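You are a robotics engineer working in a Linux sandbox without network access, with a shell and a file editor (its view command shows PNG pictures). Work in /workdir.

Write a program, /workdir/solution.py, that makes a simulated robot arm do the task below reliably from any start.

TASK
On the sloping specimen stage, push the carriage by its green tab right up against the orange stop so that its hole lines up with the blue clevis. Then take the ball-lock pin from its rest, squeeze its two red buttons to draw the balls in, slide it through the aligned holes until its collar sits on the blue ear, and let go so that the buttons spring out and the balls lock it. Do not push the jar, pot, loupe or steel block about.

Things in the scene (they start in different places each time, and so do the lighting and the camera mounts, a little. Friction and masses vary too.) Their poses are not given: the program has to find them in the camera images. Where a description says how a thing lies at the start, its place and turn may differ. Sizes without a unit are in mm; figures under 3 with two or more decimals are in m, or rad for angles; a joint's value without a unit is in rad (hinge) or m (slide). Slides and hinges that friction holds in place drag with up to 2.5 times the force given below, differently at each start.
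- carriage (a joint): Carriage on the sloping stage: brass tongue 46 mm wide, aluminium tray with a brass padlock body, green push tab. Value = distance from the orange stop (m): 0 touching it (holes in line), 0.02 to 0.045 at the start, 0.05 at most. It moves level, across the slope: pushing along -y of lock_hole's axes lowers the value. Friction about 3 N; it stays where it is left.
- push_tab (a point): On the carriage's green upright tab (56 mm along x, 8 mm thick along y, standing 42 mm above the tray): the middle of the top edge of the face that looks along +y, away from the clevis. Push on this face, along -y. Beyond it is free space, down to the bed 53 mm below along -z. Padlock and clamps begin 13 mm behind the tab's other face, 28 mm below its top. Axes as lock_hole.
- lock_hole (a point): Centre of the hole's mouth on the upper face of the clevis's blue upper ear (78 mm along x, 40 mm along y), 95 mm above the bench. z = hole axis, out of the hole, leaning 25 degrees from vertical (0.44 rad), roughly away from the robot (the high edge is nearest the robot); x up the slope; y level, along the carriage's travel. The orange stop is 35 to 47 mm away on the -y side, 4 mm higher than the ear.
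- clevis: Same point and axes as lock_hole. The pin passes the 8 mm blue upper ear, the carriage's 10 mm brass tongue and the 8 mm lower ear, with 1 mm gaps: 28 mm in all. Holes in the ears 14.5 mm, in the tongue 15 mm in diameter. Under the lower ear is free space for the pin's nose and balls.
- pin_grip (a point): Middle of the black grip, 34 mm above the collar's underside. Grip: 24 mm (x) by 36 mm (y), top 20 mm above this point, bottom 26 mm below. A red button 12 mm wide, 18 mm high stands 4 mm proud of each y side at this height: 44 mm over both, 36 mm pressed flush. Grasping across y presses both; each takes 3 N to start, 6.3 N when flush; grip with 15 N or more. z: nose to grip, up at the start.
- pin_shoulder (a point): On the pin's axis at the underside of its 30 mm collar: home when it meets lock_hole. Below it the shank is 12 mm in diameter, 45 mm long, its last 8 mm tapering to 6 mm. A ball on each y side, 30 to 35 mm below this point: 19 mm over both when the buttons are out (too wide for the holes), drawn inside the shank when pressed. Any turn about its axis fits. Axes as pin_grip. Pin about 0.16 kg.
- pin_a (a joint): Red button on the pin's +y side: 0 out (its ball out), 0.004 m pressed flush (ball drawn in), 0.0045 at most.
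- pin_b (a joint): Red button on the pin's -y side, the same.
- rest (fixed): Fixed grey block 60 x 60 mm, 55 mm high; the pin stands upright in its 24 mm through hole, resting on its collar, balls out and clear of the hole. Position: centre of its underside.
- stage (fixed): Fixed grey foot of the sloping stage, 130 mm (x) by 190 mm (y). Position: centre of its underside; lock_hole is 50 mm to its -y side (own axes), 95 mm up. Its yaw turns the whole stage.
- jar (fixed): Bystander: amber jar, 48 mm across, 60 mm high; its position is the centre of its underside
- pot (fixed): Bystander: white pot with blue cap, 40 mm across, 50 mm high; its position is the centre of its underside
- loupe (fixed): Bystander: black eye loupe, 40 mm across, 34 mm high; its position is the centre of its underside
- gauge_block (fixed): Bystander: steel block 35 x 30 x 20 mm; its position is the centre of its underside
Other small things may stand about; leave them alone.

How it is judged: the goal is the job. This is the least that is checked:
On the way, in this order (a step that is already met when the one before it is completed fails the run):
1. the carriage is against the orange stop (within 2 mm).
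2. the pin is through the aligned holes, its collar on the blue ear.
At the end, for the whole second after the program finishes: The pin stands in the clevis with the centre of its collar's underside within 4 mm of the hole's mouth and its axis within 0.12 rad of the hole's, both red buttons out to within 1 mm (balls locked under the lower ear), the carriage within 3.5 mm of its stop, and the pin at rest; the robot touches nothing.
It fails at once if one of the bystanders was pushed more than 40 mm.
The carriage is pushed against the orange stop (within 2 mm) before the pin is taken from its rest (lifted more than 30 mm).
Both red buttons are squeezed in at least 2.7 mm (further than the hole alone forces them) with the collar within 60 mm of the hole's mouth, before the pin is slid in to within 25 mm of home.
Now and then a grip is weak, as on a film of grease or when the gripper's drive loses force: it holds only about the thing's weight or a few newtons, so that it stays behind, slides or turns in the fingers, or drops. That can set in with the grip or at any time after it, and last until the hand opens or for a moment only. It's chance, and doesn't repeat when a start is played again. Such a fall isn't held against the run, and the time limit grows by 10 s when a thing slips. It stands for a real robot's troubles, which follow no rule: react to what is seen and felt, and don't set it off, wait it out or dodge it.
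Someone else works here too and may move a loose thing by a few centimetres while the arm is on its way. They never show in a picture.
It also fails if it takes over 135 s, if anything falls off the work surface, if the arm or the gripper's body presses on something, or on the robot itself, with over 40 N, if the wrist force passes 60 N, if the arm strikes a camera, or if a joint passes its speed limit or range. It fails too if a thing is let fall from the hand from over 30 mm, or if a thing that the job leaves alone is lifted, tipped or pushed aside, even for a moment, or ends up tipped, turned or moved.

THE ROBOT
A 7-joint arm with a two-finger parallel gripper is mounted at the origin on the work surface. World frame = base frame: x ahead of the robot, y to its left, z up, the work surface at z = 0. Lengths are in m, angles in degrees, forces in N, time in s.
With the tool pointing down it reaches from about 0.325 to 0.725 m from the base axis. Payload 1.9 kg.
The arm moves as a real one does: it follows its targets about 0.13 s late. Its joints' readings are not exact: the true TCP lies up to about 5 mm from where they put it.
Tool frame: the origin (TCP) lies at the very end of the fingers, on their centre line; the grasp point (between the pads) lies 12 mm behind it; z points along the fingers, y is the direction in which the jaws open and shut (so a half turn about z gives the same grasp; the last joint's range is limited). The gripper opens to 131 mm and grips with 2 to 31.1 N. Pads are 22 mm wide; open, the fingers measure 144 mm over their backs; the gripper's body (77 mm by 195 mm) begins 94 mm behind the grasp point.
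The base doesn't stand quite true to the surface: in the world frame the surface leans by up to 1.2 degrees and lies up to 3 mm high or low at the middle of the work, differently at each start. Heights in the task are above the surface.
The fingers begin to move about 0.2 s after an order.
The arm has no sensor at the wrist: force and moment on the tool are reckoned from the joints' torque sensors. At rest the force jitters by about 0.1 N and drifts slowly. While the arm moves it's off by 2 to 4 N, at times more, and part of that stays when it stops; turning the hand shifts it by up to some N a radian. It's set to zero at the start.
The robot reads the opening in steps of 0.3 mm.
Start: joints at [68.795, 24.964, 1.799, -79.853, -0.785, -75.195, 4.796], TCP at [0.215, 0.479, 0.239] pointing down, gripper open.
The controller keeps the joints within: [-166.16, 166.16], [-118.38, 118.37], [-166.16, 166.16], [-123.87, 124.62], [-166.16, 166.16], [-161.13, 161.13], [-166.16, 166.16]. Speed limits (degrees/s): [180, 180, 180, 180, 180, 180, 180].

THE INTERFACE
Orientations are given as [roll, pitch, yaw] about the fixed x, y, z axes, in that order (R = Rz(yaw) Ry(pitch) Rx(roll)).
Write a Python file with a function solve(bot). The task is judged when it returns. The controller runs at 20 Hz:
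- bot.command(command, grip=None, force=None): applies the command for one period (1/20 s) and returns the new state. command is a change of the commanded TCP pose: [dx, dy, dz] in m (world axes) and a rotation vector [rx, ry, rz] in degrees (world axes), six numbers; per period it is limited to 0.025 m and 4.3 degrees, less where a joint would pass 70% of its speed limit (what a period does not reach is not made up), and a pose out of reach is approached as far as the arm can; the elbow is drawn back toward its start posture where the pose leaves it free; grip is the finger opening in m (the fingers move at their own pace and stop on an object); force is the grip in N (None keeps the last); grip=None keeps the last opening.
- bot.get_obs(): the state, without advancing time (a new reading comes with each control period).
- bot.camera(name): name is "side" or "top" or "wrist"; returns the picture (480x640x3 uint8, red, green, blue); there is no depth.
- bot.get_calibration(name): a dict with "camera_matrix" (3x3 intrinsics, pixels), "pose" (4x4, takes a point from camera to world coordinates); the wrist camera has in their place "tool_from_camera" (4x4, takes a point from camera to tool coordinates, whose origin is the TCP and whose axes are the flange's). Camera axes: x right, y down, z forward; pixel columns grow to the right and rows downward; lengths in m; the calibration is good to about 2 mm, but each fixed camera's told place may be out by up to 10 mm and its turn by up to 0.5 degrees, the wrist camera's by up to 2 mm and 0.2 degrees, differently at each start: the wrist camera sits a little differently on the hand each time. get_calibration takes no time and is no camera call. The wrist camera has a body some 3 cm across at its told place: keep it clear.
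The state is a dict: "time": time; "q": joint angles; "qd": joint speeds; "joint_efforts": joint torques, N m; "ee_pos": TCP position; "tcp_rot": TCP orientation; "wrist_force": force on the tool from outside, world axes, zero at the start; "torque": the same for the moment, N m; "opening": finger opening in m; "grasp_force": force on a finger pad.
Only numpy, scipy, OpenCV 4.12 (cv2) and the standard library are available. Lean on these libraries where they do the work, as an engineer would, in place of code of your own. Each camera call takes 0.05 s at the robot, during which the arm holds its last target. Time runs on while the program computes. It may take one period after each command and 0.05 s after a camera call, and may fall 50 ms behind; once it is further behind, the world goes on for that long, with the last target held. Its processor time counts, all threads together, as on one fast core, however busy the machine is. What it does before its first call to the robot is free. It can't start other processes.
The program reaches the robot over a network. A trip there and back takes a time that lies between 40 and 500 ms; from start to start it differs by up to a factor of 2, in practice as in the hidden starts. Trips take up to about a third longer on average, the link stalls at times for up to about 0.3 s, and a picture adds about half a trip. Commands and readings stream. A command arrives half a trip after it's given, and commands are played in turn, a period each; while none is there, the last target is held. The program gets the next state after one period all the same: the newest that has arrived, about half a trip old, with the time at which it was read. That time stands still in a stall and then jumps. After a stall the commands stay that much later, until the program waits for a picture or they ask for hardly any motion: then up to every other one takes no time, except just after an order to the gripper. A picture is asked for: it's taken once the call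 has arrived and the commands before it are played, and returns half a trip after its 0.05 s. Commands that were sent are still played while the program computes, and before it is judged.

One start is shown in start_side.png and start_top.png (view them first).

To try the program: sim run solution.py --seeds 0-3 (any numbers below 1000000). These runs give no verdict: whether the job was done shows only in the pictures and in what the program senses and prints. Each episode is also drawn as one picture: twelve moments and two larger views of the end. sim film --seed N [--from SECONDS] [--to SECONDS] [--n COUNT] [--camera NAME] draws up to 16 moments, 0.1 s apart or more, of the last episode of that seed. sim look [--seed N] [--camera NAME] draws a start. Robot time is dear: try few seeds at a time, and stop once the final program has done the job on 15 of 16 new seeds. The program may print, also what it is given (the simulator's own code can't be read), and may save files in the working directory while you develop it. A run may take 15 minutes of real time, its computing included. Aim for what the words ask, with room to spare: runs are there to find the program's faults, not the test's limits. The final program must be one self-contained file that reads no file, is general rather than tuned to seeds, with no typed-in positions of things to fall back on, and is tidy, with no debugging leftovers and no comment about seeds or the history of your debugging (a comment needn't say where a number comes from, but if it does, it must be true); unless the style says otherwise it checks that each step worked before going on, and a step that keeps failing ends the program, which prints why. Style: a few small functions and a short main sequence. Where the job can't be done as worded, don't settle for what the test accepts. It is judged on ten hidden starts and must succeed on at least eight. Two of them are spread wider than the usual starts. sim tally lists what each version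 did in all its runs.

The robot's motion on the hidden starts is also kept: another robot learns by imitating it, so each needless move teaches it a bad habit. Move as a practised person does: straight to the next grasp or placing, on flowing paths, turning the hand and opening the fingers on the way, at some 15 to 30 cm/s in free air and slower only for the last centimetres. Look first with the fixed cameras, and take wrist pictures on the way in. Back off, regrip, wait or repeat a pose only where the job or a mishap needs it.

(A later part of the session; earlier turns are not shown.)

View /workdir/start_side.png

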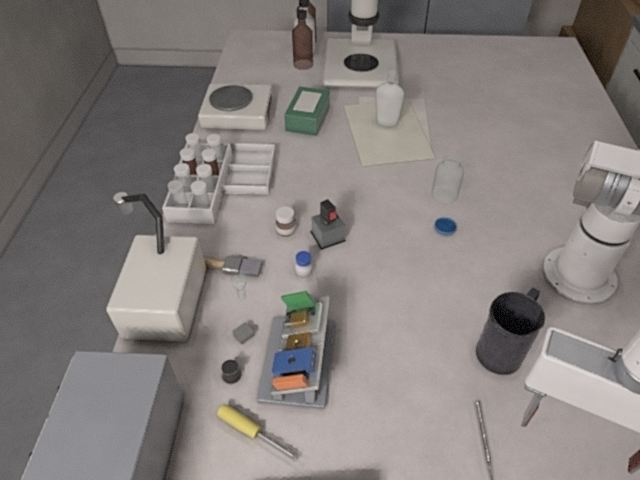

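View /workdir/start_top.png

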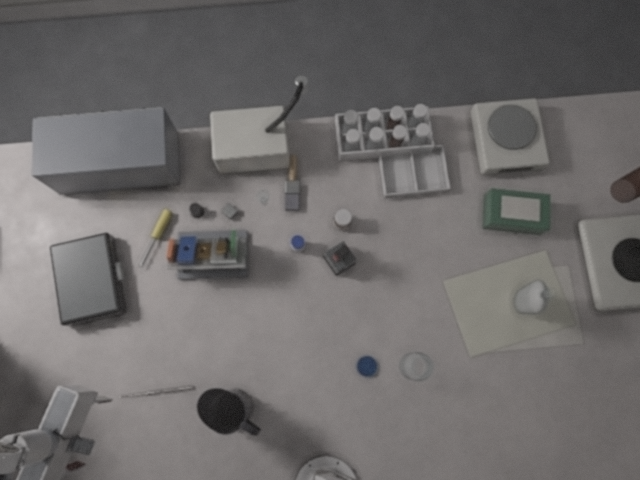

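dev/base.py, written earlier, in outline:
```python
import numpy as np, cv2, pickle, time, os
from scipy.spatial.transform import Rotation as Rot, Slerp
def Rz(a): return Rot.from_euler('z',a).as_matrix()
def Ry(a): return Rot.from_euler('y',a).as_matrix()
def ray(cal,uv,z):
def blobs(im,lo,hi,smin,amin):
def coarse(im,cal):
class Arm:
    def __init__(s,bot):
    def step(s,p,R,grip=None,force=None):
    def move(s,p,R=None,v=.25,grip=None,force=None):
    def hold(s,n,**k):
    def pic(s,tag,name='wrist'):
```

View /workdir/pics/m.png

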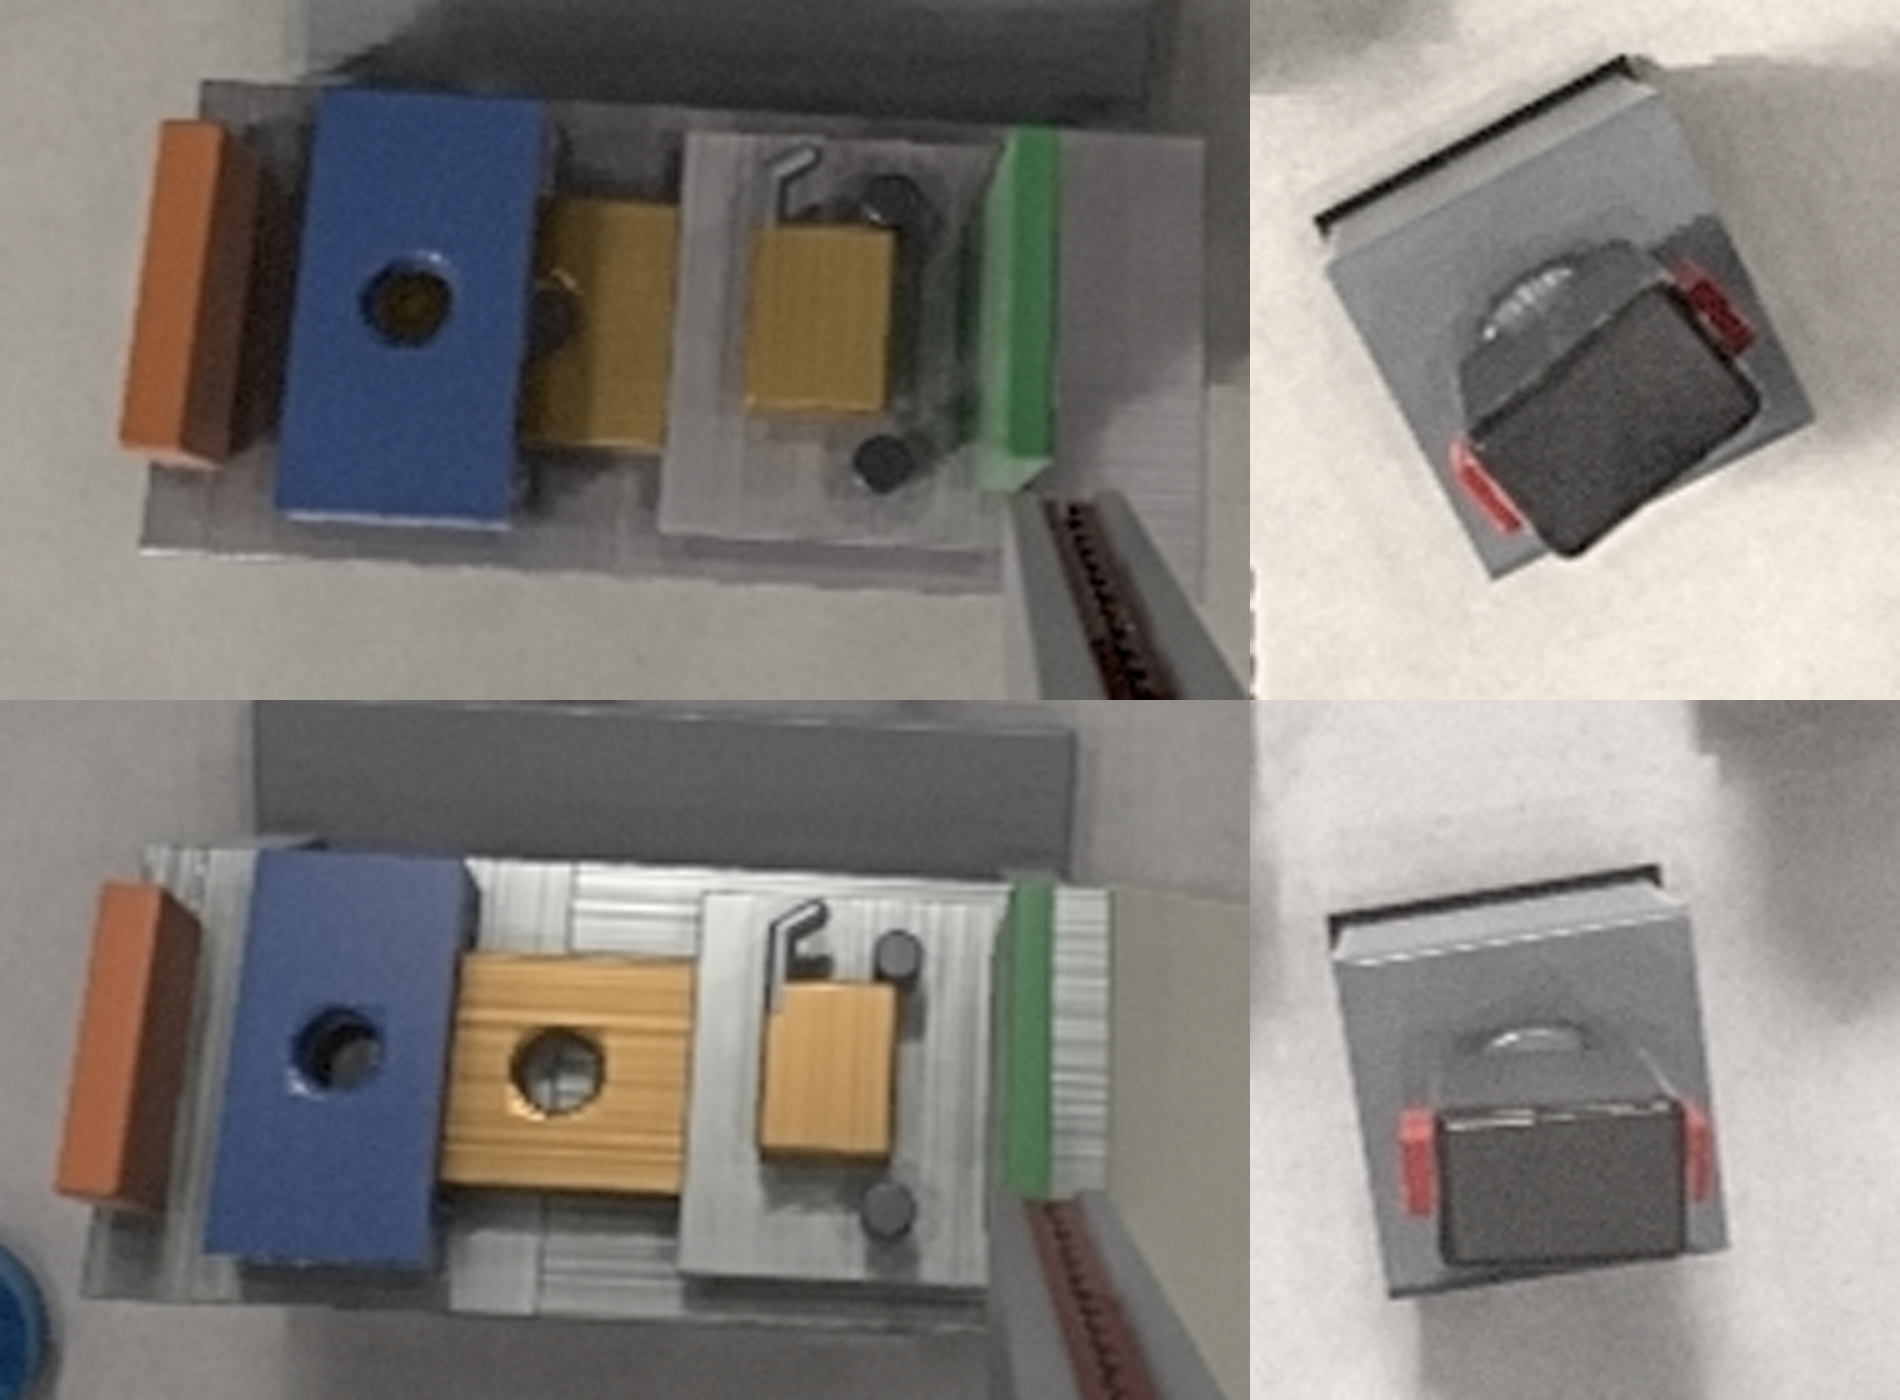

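```bash
cd /workdir; python3 - <<'E'
import pickle,cv2,numpy as np
rows=[]
for k in (0,1):
    d=pickle.load(open(f'/workdir/data/e{k}.pkl','rb'))
    a=cv2.resize(d['pics'][4]['im'][170:310,280:530,::-1],None,fx=5,fy=5,interpolation=cv2.INTER_CUBIC)
    b=cv2.resize((d['pics'][5]['im'][180:320,0:130,::-1] if k==0 else d['pics'][0]['im'][100:240,320:450,::-1]),None,fx=5,fy=5,interpolation=cv2.INTER_CUBIC)
    rows.append(np.hstack([a,b]))
cv2.imwrite('/workdir/pics/m.png',cv2.convertScaleAbs(np.vstack(rows),alpha=1.3))
# kinematics
from scipy.optimize import least_squares
from scipy.spatial.transform import Rotation as Rot
O=[o for k in (0,1) for _,_,o in pickle.load(open(f'/workdir/data/e{k}.pkl','rb'))['log'][::6]]
import itertools
def fk(q,L,s):
    T=np.eye(4)
    for i,ax in enumerate('zyzyzyz'):
        A=np.eye(4);A[:3,:3]=Rot.from_euler(ax,q[i]*s[i],degrees=True).as_matrix();A[2,3]={1:L[0],3:L[1],5:L[2]}.get(i,0);T=T@A
    return T[:3,3]+T[:3,2]*L[3],T[:3,:3]
s=[1,1,1,-1,1,-1,1]
for s in ([1,1,1,-1,1,-1,1],):
    r=least_squares(lambda L:np.concatenate([fk(o['q'],L,s)[0]-o['ee_pos'] for o in O]),[.3,.4,.4,.3]);print(r.x,np.abs(r.fun).max())
    for o in O[::20]: print((fk(o['q'],r.x,s)[1].T@Rot.from_euler('xyz',o['tcp_rot'],degrees=True).as_matrix()).round(3).ravel())
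E
```

View /workdir/pics/m.png

```text
[0.24211027 0.39059587 0.35766355 0.262954  ] 0.0496475326514241
[-1. -0.  0.  0. -1.  0.  0.  0.  1.]
[-1.  0.  0.  0. -1.  0.  0.  0.  1.]
[-1.  0.  0. -0. -1.  0.  0.  0.  1.]
[-1. -0.  0.  0. -1. -0.  0. -0.  1.]
```

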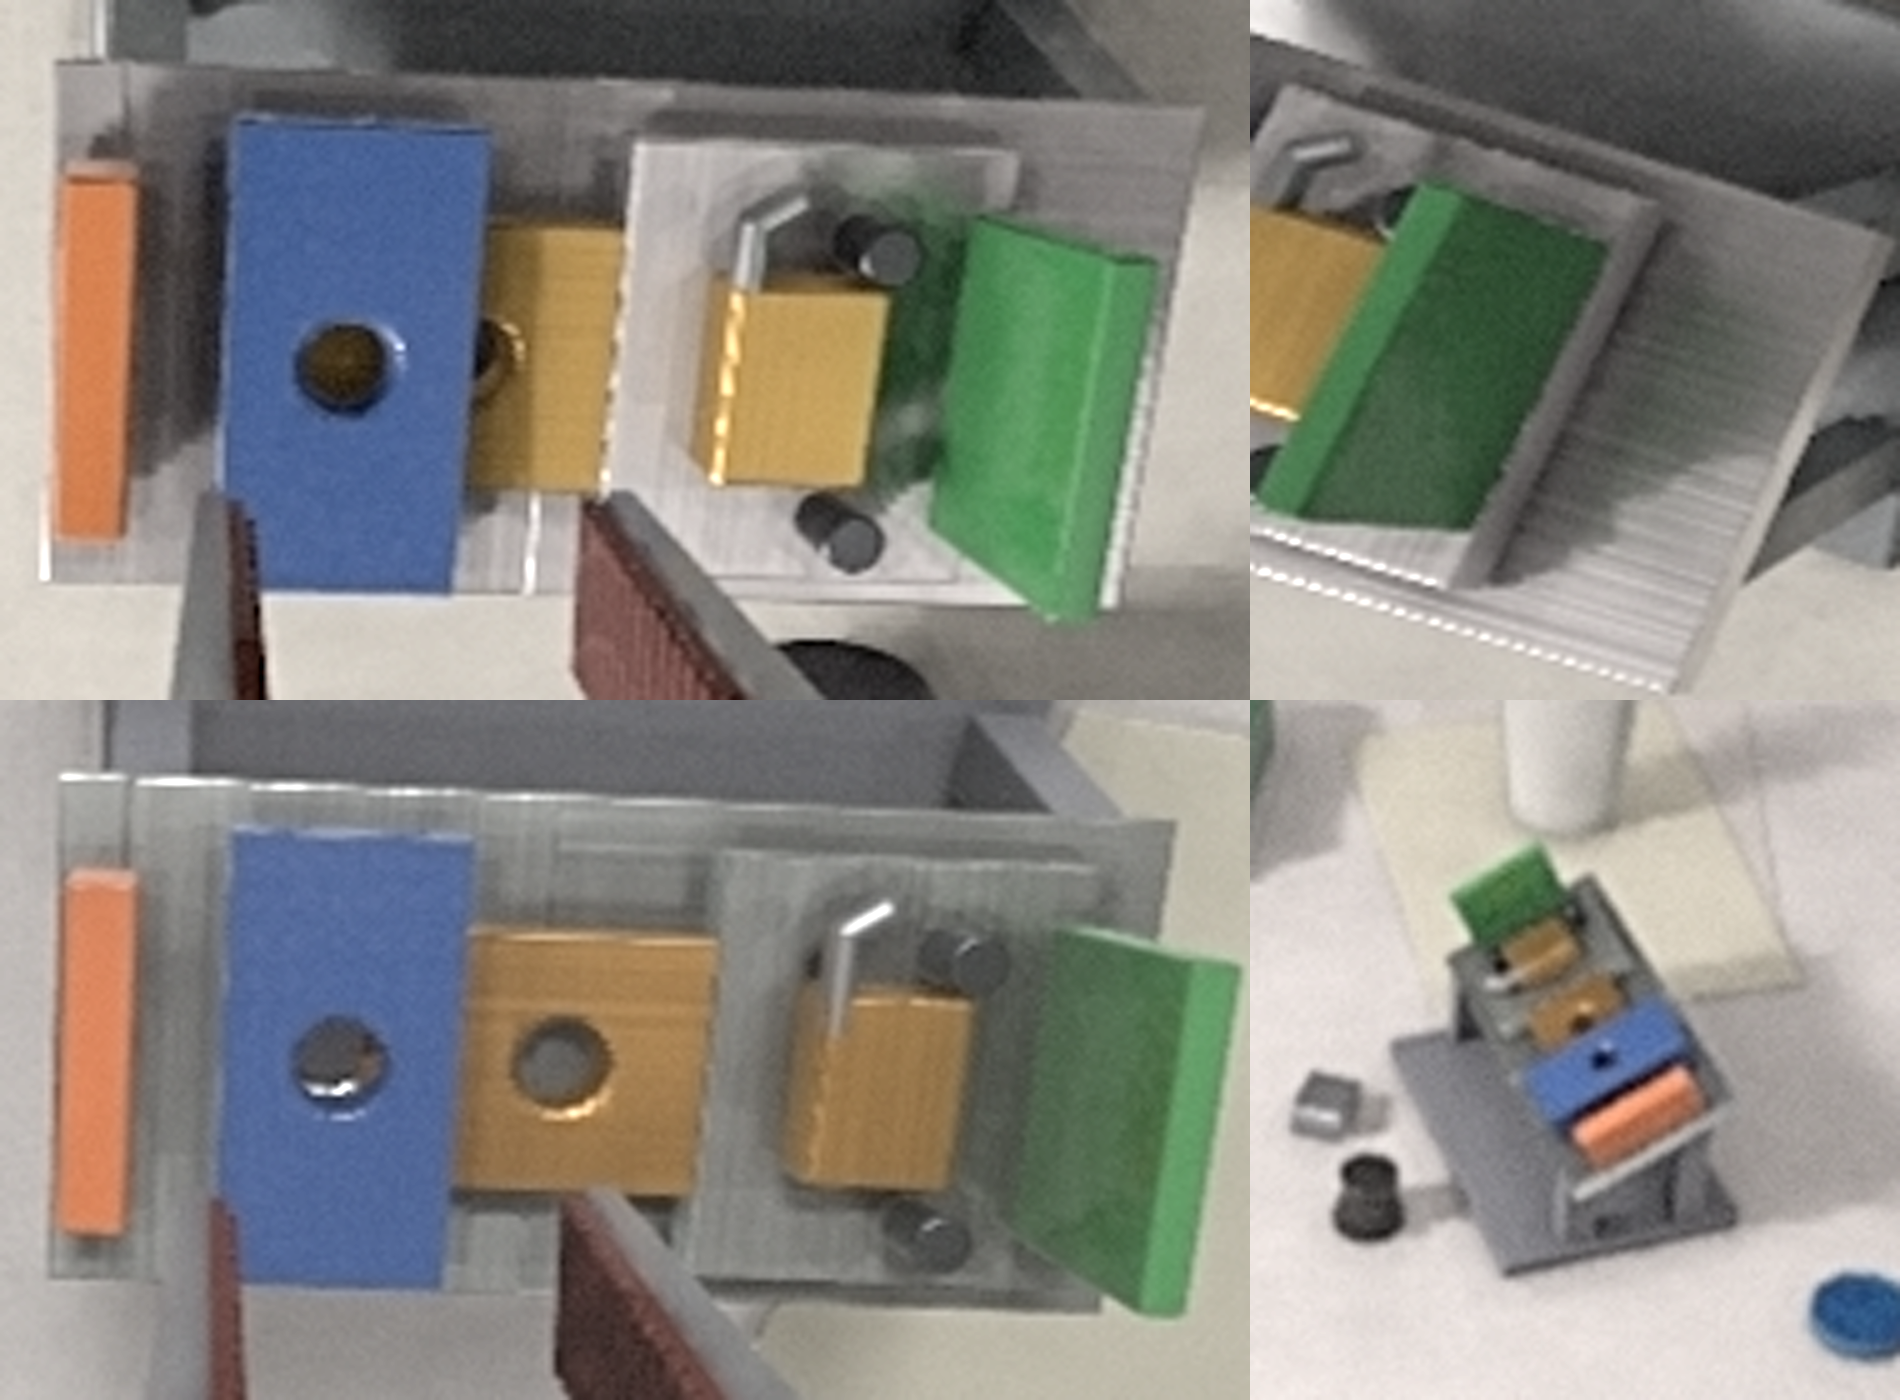

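```bash
cd /workdir; cat > dev/vis.py <<'E'
import itertools, cv2, numpy as np, pickle
from scipy.ndimage import map_coordinates
from scipy.optimize import least_squares
from scipy.spatial.transform import Rotation as Rot
SLOPE=0.44
def pose(position=(0,0,0), rotation=None):
    T=np.eye(4);T[:3,3]=position
    if rotation is not None: T[:3,:3]=rotation
    return T
def turn(axes,angles): return pose(rotation=Rot.from_euler(axes,angles).as_matrix())
def apply(T,p): return np.asarray(p)@T[:3,:3].T+T[:3,3]
def box(x,y,z): return np.array(list(itertools.product(x,y,z)))/1000
def disc(r,*zs):
    a=np.linspace(0,2*np.pi,16,endpoint=False)
    return np.array([[r*np.cos(t),r*np.sin(t),z] for z in zs for t in a])/1000
def tool_pose(o): return pose(o['ee_pos'],Rot.from_euler('xyz',o['tcp_rot'],degrees=True).as_matrix())
class View:
    def __init__(s,image,K,T):
        s.raw=image;s.K=K;s.pose=T;s.inv=np.linalg.inv(T)
        s.rgb=image.astype(np.float32)/np.median(image[:400:4,::4],axis=(0,1)).astype(np.float32)
        r,g,b=cv2.split(s.rgb);t=(r+g+b)/3
        s.ch=dict(blue=(b-r)/(t+.3),orange=(r-g)/(t+.3),green=(g-np.maximum(r,b))/(t+.3),red=(r-g)/(t+.3),dark=-np.log(t+.05))
        s.ch['hole']=-s.ch['blue']
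    def project(s,p):
        c=apply(s.inv,p)@s.K.T;return c[...,:2]/c[...,2:]
    def at_height(s,uv,z):
        v=s.pose[:3,:3]@np.linalg.solve(s.K,[*uv,1]);return s.pose[:3,3]+v*(z-s.pose[2,3])/v[2]
def trace(view,V,ch,reach):
    px=view.project(V)
    hull=cv2.convexHull(px.astype(np.float32),returnPoints=False).ravel()
    W=[];N=[];I=np.eye(len(V))
    for i,j in zip(hull,np.roll(hull,-1)):
        d=px[j]-px[i];L=np.linalg.norm(d);n=max(int(L/3),1)
        for t in (np.arange(n)+.5)/n: W.append(I[i]*(1-t)+I[j]*t);N.append([d[1]/L,-d[0]/L])
    W=np.array(W);N=np.array(N);P=view.project(W@V)
    off=np.arange(-reach-1,reach+1.01,.25)
    S=P[:,None]+N[:,None]*off[:,None]
    prof=sum(map_coordinates(view.ch[ch],(S+k*N[:,None,::-1]*[1,-1]).T[::-1],order=1,mode='nearest').T for k in (-1,0,1))/3
    drop=prof[:,:-8]-prof[:,8:]
    b=drop.argmax(1);top=drop.max(1)
    w=np.maximum(drop-.7*top[:,None],0)*(np.abs(np.arange(drop.shape[1])-b[:,None])<=6)
    sh=(w@off[4:-4])/(w.sum(1)+1e-9)
    ok=(top>.06)&(b>0)&(b<drop.shape[1]-1)
    return W[ok],N[ok],(P+N*sh[:,None])[ok],len(W)
def fit(views,model,guess,spread,reaches=(10,5,3,2)):
    x=np.array(guess,float);spread=np.array(spread)
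    for reach in reaches:
        E=[[trace(v,V,ch,reach) for V,ch in model(x)] for v in views]
        def res(x):
            M=model(x)
            return np.concatenate([((v.project(W@V)-P)*N).sum(1) for v,e in zip(views,E) for (V,_),(W,N,P,_) in zip(M,e)]+[(x-guess)/spread])
        r=least_squares(res,x,x_scale=spread,loss='cauchy',f_scale=reach/4,max_nfev=10);x=r.x
    return x,(np.abs(r.fun[:-len(x)])<1).sum()/sum(t[3] for e in E for t in e),E
def draw(view,parts,E=None,z=5,pad=15):
    px=np.vstack([view.project(V) for V,_ in parts]);lo=np.clip(px.min(0)-pad,0,[600,440]).astype(int);hi=np.clip(px.max(0)+pad,40,[640,480]).astype(int)
    im=cv2.resize(view.raw[lo[1]:hi[1],lo[0]:hi[0],::-1],None,fx=z,fy=z,interpolation=cv2.INTER_CUBIC);im=cv2.convertScaleAbs(im,alpha=1.4)
    f=lambda p:np.round(((p-lo+.5)*z-.5)*16).astype(np.int32)
    for V,_ in parts: cv2.polylines(im,[cv2.convexHull(f(view.project(V)))],True,(0,255,255),1,cv2.LINE_AA,4)
    for W,N,P,_ in E or []:
        for p in f(P): cv2.circle(im,tuple(int(a) for a in p),24,(255,0,255),-1,cv2.LINE_AA,4)
    return im
def sheet(ims,cols,path='/workdir/pics/m.png',maxw=1900):
    h=max(i.shape[0] for i in ims);w=max(i.shape[1] for i in ims)
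    ims=[np.pad(i,((0,h-i.shape[0]),(0,w-i.shape[1]),(0,0))) for i in ims];ims+=[ims[0]*0]*(-len(ims)%cols)
    m=np.vstack([np.hstack(ims[i:i+cols]) for i in range(0,len(ims),cols)])
    if m.shape[1]>maxw: m=cv2.resize(m,None,fx=maxw/m.shape[1],fy=maxw/m.shape[1],interpolation=cv2.INTER_AREA)
    cv2.imwrite(path,m)
def mkview(p):
    c=p['cal'];return View(p['im'],c['camera_matrix'],c['pose'] if 'pose' in c else tool_pose(p['o'])@c['tool_from_camera'])
def lock_pose(x): return pose(x[:3])@turn('ZY',[x[3]+np.pi,-SLOPE])
E
cat > dev/t1.py <<'E'
from vis import *
import base,time
np.set_printoptions(suppress=True,precision=1,linewidth=200)
def model(x,g=(33,28,-20,0)):
    T=lock_pose(x);y=x[4]*1000
    return [(apply(T,box((-39,39),(-20,20),(-8,0))),'blue'),(apply(T,disc(7.6,0)),'hole'),
      (apply(T,box((-g[1],g[1]),(-47,-35),(g[2],4))),'orange'),(apply(T,box((-28+g[3],28+g[3]),(y-8,y),(g[0]-42,g[0]))),'green')]
ims=[]
for k in (0,1):
    d=pickle.load(open(f'/workdir/data/e{k}.pkl','rb'));P=d['pics']
    b,o,g,r=base.coarse(P[0]['im'],P[0]['cal']);y=g-o;yaw=np.arctan2(y[0],-y[1])
    x0=[*b,yaw,np.linalg.norm((g-b)[:2])+.01]
    V=[mkview(p) for p in P]
    for i,v in enumerate(V[:5]):
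        t=time.time()
        x,q,E=fit([v],model,x0,[.01,.01,.005 if i>1 else .0002,.1,.02],(20,10,5,3,2) if i>1 else (5,3,2));print(k,i,x*[1e3,1e3,1e3,57.3,1e3],round(q,2),round(time.time()-t,2))
        if i==0: x0=x
        if i>1: ims.append(draw(v,model(x),E[0],4))
    m=lambda x:model(x[:5],x[5:]*1000)
    x,q,E=fit(V[2:5],m,[*x,.033,.028,-.02,0],[.01,.01,.01,.1,.02,.01,.01,.01,.01]);print(x*[1e3,1e3,1e3,57.3,1e3,1e3,1e3,1e3,1e3],q)
sheet(ims,2)
E
cd dev; python3 t1.py
```

View /workdir/pics/m.png

```text
0 0 [462.1 290.7  93.  -18.3 110.2] 0.52 0.04
0 1 [472.1 293.5  93.  -18.5 104.8] 0.48 0.03
0 2 [471.7 289.1 100.3 -18.8 112.4] 0.61 0.06
0 3 [472.8 289.1 105.1 -18.5 107.9] 0.73 0.05
0 4 [469.2 290.  105.  -18.9 109. ] 0.7 0.06
[472.4 289.  104.1 -18.7 113.   26.2  29.4  -1.3  -0.6] 0.648686030428769
1 0 [ 416.9 -235.    93.    20.1  123.4] 0.65 0.03
1 1 [ 420.4 -235.    93.    18.4  104.8] 0.16 0.03
1 2 [ 417.3 -227.1   94.1   17.8  131.8] 0.59 0.06
1 3 [ 420.4 -226.5   98.8   18.6  128.9] 0.66 0.06
1 4 [ 418.9 -228.3  100.3   18.1  130.4] 0.66 0.06
[ 419.9 -227.2  101.6   18.2  130.5   28.2   29.2   -4.6   -0.8] 0.5245664739884393
```

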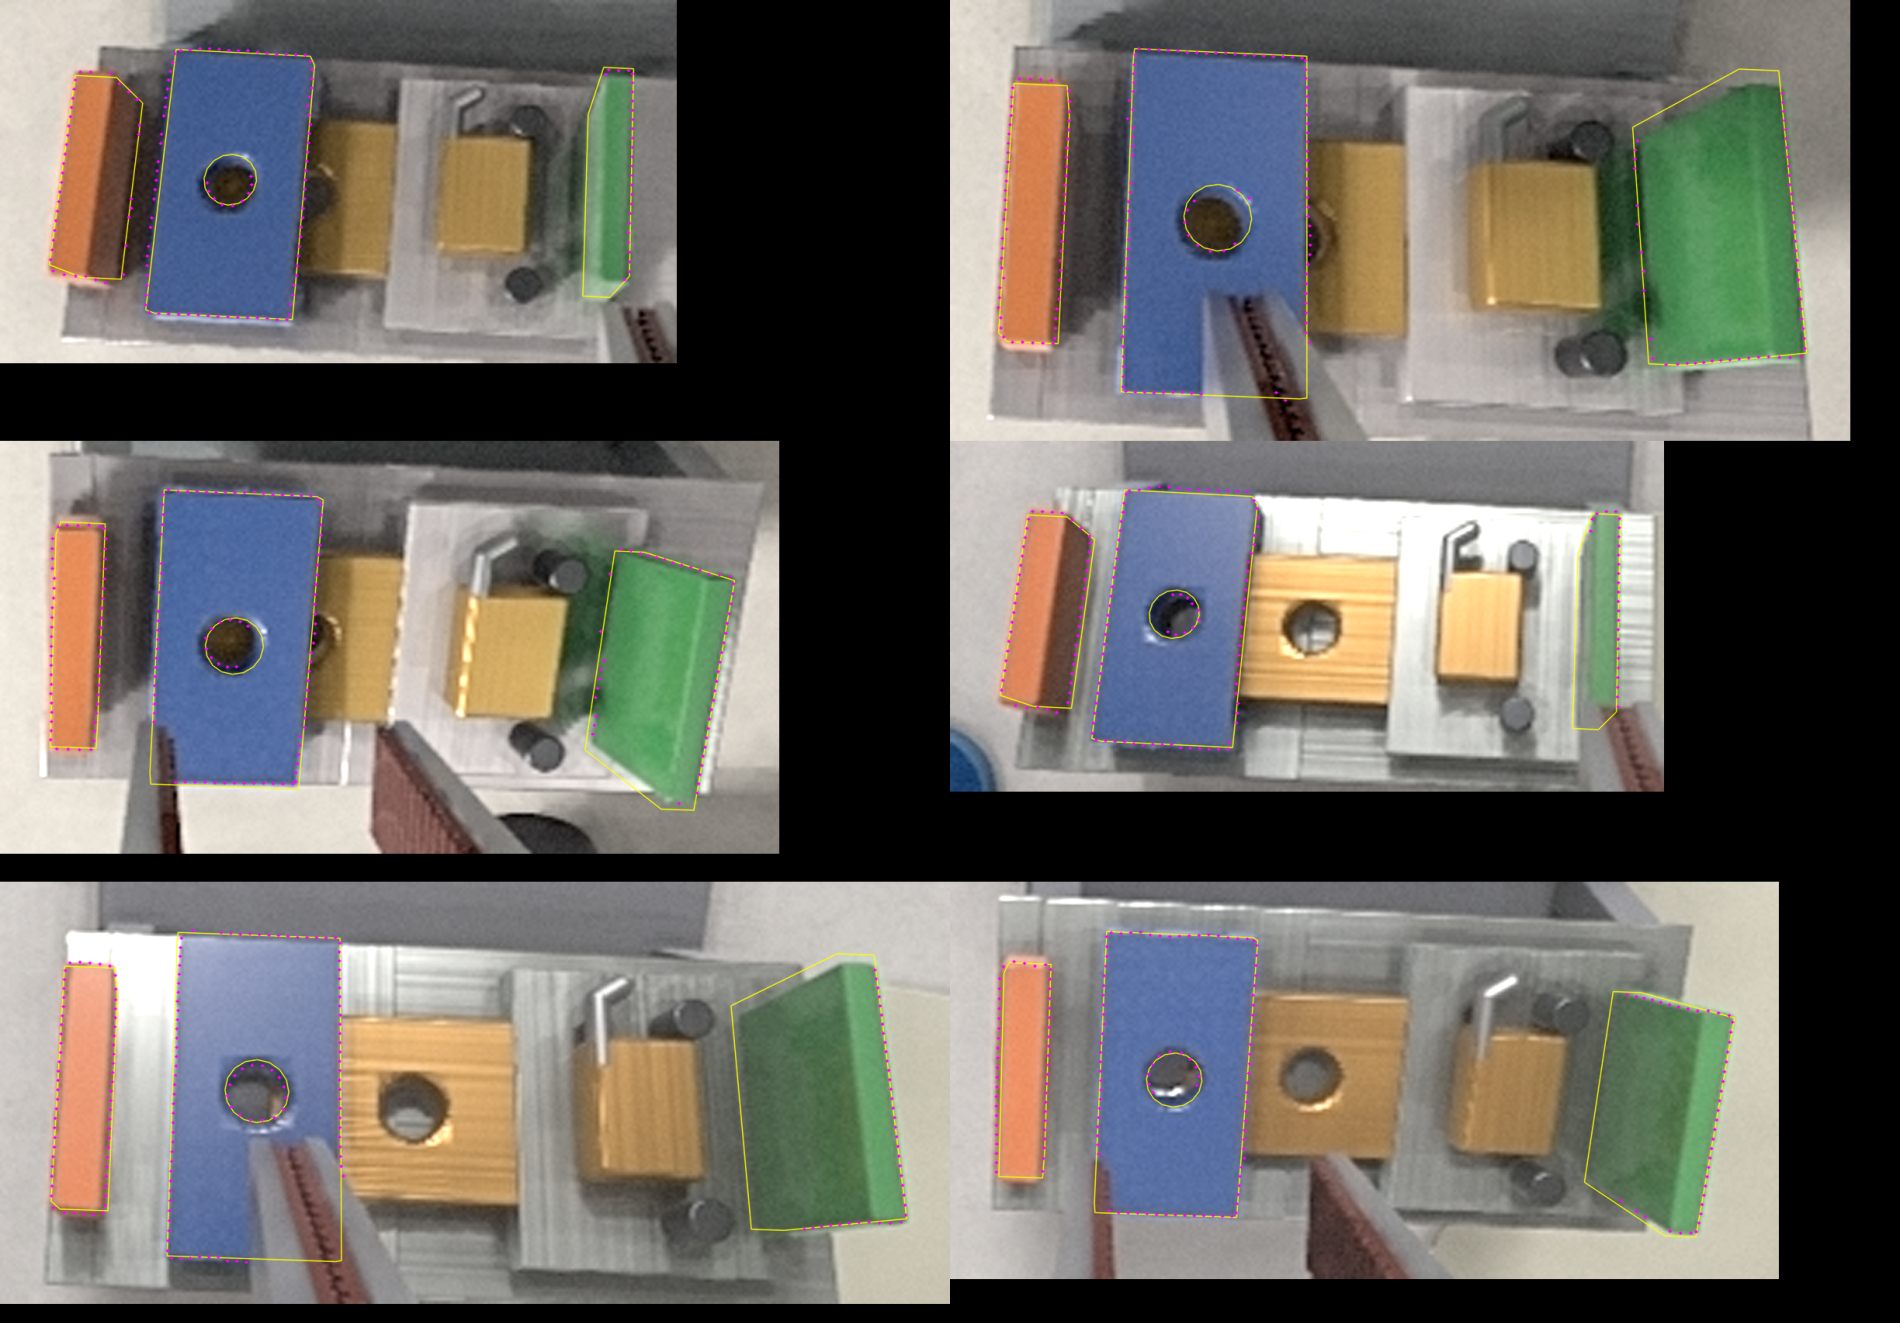

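```bash
cd /workdir/dev; python3 - <<'E'
s=open('vis.py').read()
a=s.index("    prof=sum(");b=s.index("def fit(")
s=s[:a]+'''    img=view.rgb if ch is None else view.ch[ch]
    prof=sum(cv2.remap(img,(S+k*N[:,None,::-1]*[1,-1]).astype(np.float32),None,cv2.INTER_LINEAR,borderMode=cv2.BORDER_REPLICATE) for k in (-1,0,1))/3
    if ch is None:
        prof=np.sqrt(prof);drop=np.linalg.norm(prof[:,:-4]-prof[:,4:],axis=2);off=off[2:-2]
    else:
        drop=prof[:,:-8]-prof[:,8:];off=off[4:-4]
    top=drop.max(1)
    peak=(drop[:,1:-1]>=drop[:,:-2])&(drop[:,1:-1]>=drop[:,2:])&(drop[:,1:-1]>=np.maximum(top[:,None]*(.5 if ch is None else 1),.04))
    b=peak.argmax(1)+1
    w=np.maximum(drop-.8*drop[np.arange(len(b)),b][:,None],0)*(np.abs(np.arange(drop.shape[1])-b[:,None])<=3)
    sh=(w@off)/(w.sum(1)+1e-9)
    ok=peak.any(1)
    return W[ok],N[ok],(P+N*sh[:,None])[ok],len(W)
'''+s[b:]
s=s.replace("def lock_pose(x): return pose(x[:3])@turn('ZY',[x[3]+np.pi,-SLOPE])","def lock_pose(x): return pose(x[:3])@turn('ZYX',[x[3]+np.pi,-SLOPE+x[5],x[6]])")
open('vis.py','w').write(s)
E
cat > t1.py <<'E'
from vis import *
import base,time
np.set_printoptions(suppress=True,precision=1,linewidth=200)
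def model(x):
    T=lock_pose(x);y=x[4]*1000
    return [(apply(T,box((-39,39),(-20,20),(-8,0))),'blue'),
      (apply(T,box((-30,30),(-47,-35),(-28,4))),'orange'),(apply(T,box((-28,28),(y-8,y),(-17,25))),'green')]
def tops(x,g=(25,30,0,0)):
    T=lock_pose(x);y=x[4]*1000
    return [(apply(T,box((-39,39),(-20,20),(0,))),None),
      (apply(T,box((-g[1],g[1]),(-47+g[2],-35+g[2]),(4,))),None),(apply(T,box((-28+g[3],28+g[3]),(y-8,y),(g[0],))),None)]
ims=[]
U=np.array([1e3,1e3,1e3,57.3,1e3,57.3,57.3])
for k in (0,1):
    d=pickle.load(open(f'/workdir/data/e{k}.pkl','rb'));P=d['pics']
    b,o,g,r=base.coarse(P[0]['im'],P[0]['cal']);y=g-o;yaw=np.arctan2(y[0],-y[1])
    x0=[*b,yaw,np.linalg.norm((g-b)[:2])+.01,0,0]
    V=[mkview(p) for p in P]
    for i,v in enumerate(V[:5]):
        if i==1: continue
        t=time.time()
        sp=[.01,.01,.005 if i>1 else .0002,.1,.02,.005,.005]
        x,q,E=fit([v],model,x0,sp,(20,10,5,3) if i>1 else (5,3,2));print(k,i,x*U,round(q,2),round(time.time()-t,2))
        if i==0: x0=x
        if i>1:
            x,q,E=fit([v],tops,x,sp,(3,2,2));print('   ',x*U,round(q,2),round(time.time()-t,2))
            ims.append(draw(v,tops(x),E[0],4))
    m=lambda x:tops(x[:7],x[7:]*1000)
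    x,q,E=fit(V[2:5],m,[*x,.025,.03,0,0],[.01,.01,.01,.1,.02,.01,.01,.01,.01,.01,.01],(3,2,2));print(x*[*U,1e3,1e3,1e3,1e3],q)
sheet(ims,2)
E
python3 t1.py
```

View /workdir/pics/m.png

```text
0 0 [467.9 286.7  93.  -16.8 119.3   0.   -5.6] 0.7 0.03
0 2 [472.4 289.3 103.2 -19.6 116.2   2.5   7. ] 0.68 0.04
    [471.4 289.7 101.6 -18.9 114.8  -0.4   2.1] 0.77 0.07
0 3 [472.5 289.  104.7 -18.1 114.8   0.4  -1.6] 0.77 0.04
    [472.9 289.7 106.7 -19.  114.2  -4.3   0. ] 0.72 0.07
0 4 [468.1 290.3 102.7 -19.3 114.8   0.    1. ] 0.77 0.04
    [470.3 290.7 106.1 -18.  114.7   3.8   1. ] 0.67 0.08
[471.  289.4 101.7 -18.9 113.9   0.4   0.9  26.9  29.6  -1.    4. ] 0.6123417721518988
1 0 [ 417.6 -236.2   93.    17.7  134.5   -0.    -0. ] 0.63 0.03
1 2 [ 418.8 -227.    98.6   17.2  134.6    0.1    8.3] 0.81 0.04
    [ 420.6 -229.7  104.8   18.4  128.8   -2.1    3.6] 0.82 0.06
1 3 [ 420.2 -226.6   97.6   18.7  135.7   -0.    -0. ] 0.78 0.03
    [ 419.2 -227.3   95.4   18.1  137.6   -0.8   -0.1] 0.76 0.06
1 4 [ 419.1 -228.   101.    17.8  134.9   -0.     0.9] 0.86 0.03
    [ 420.5 -227.3  102.4   17.9  133.8   -0.1    0.9] 0.9 0.06
[ 418.  -227.9   96.9   17.8  130.3   -0.4    0.6   37.4   28.6   -0.2   -1. ] 0.6321070234113713
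```

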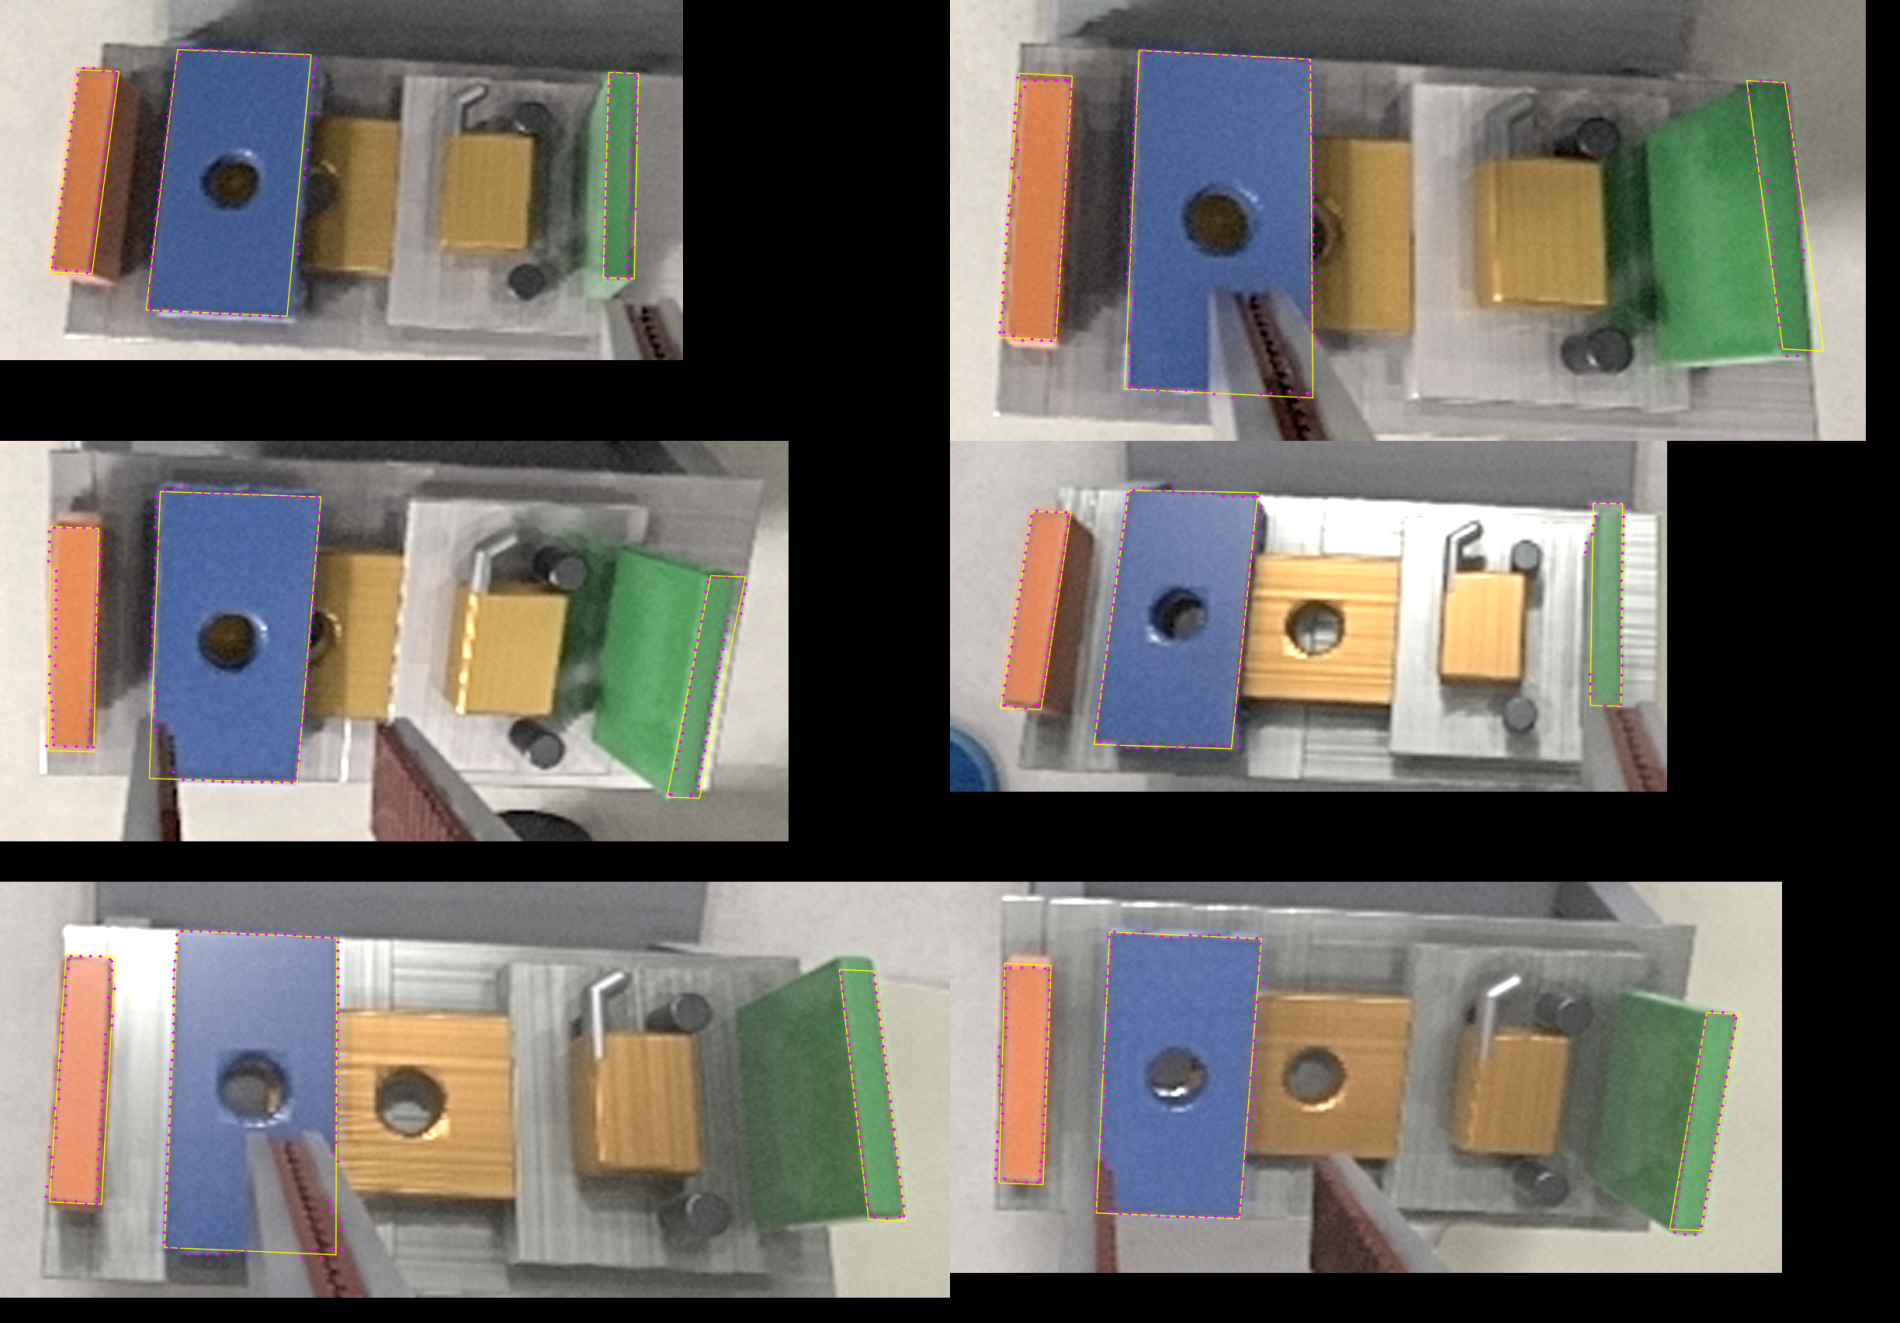

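```bash
cd /workdir/dev; python3 - <<'E'
s=open('vis.py').read()
a=s.index("        def res(x):");b=s.index("def draw(")
s=s[:a]+'''        def gaps(x):
            M=model(x)
            return np.concatenate([((v.project(W@V)-P)*N).sum(1) for v,e in zip(views,E) for (V,_),(W,N,P,_) in zip(M,e)])
        k=reach/3
        x=guess+spread*least_squares(lambda u:np.r_[np.arcsinh(gaps(guess+spread*u)/k)*.5,u],(x-guess)/spread,ftol=1e-3).x
    return x,(np.abs(gaps(x))<1).sum()/sum(t[3] for e in E for t in e),E
'''+s[b:]
open('vis.py','w').write(s)
from vis import *
for k in (0,1):
    P=pickle.load(open(f'/workdir/data/e{k}.pkl','rb'))['pics']
    print(P[2]['cal'])
    im=np.mean([p['im'].mean(2) for p in P[5:7]],0)
    out=[]
    for x in list(range(5,60,20))+list(range(240,560,40))+[630]:
        pr=im[412:434,x:x+10].mean(1);g=np.abs(np.diff(pr));i=g.argmax();w=g[i-1:i+2];out.append((x,round(412.5+i+(w[2]-w[0])/w.sum(),2)))
    print([(a,float(b)) for a,b in out])
E
python3 t1.py
```

View /workdir/pics/m.png

```text
{'camera_matrix': array([[336.97380409,   0.        , 321.02021474],
       [  0.        , 336.97380409, 239.28354615],
       [  0.        ,   0.        ,   1.        ]]), 'tool_from_camera': array([[ 1.49368690e-04, -9.73435712e-01, -2.28960460e-01,
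         6.72785966e-02],
       [ 9.99999987e-01,  1.58209838e-04, -2.02585965e-05,
        -2.25283311e-02],
       [ 5.59442385e-05, -2.28960454e-01,  9.73435723e-01,
        -1.78852647e-01],
       [ 0.00000000e+00,  0.00000000e+00,  0.00000000e+00,
         1.00000000e+00]])}
[(5, 424.44), (25, 424.35), (45, 423.86), (240, 424.34), (280, 424.08), (320, 423.53), (360, 423.43), (400, 423.29), (440, 423.23), (480, 423.18), (520, 422.88), (630, 422.31)]
{'camera_matrix': array([[336.97380409,   0.        , 321.02021474],
       [  0.        , 336.97380409, 239.28354615],
       [  0.        ,   0.        ,   1.        ]]), 'tool_from_camera': array([[ 1.49368690e-04, -9.73435712e-01, -2.28960460e-01,
         6.72784623e-02],
       [ 9.99999987e-01,  1.58209838e-04, -2.02585965e-05,
        -2.25271119e-02],
       [ 5.59442385e-05, -2.28960454e-01,  9.73435723e-01,
        -1.78853177e-01],
       [ 0.00000000e+00,  0.00000000e+00,  0.00000000e+00,
         1.00000000e+00]])}
[(5, 422.09), (25, 422.06), (45, 421.6), (240, 420.36), (280, 420.71), (320, 420.27), (360, 420.39), (400, 420.53), (440, 420.36), (480, 420.33), (520, 420.15), (630, 420.08)]
0 0 [466.6 286.1  93.  -19.  111.6  -0.   -0.1] 0.6 0.03
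0 2 [471.9 289.7  99.2 -18.2 114.4  -0.   -0. ] 0.58 0.03
    [471.4 288.4 103.3 -18.5 112.6  -0.1  -0.1] 0.78 0.05
0 3 [472.6 289.2 104.  -18.4 114.4   0.   -0.2] 0.76 0.04
    [471.9 289.9 104.  -18.1 115.2  -0.   -0.2] 0.67 0.06
0 4 [468.  290.4 102.6 -19.6 115.9  -0.    0. ] 0.78 0.03
    [468.4 290.8 103.3 -19.1 116.7   0.1  -0. ] 0.54 0.04
[468.8 290.2 103.  -18.7 113.5   0.2   0.2  28.2  28.3  -0.8   1.6] 0.5072
1 0 [ 417.9 -237.    93.    18.4  132.1   -0.    -0. ] 0.82 0.02
1 2 [ 417.3 -226.8   93.4   18.3  133.3   -0.     0. ] 0.59 0.03
    [ 418.3 -228.3   97.8   18.4  131.1   -0.2    0. ] 0.82 0.04
1 3 [ 420.2 -226.6   97.4   18.7  135.9    0.    -0.1] 0.79 0.03
    [ 419.1 -227.3   95.5   18.2  137.5   -0.1   -0.1] 0.76 0.05
1 4 [ 418.4 -228.4  100.    17.5  136.5   -0.     0.1] 0.82 0.03
    [ 420.6 -227.2  102.7   17.9  134.4   -0.1    0.2] 0.93 0.05
[ 418.2 -228.1   97.8   17.8  130.3   -0.4    0.5   36.1   29.1   -0.4   -0.9] 0.6130653266331658
```

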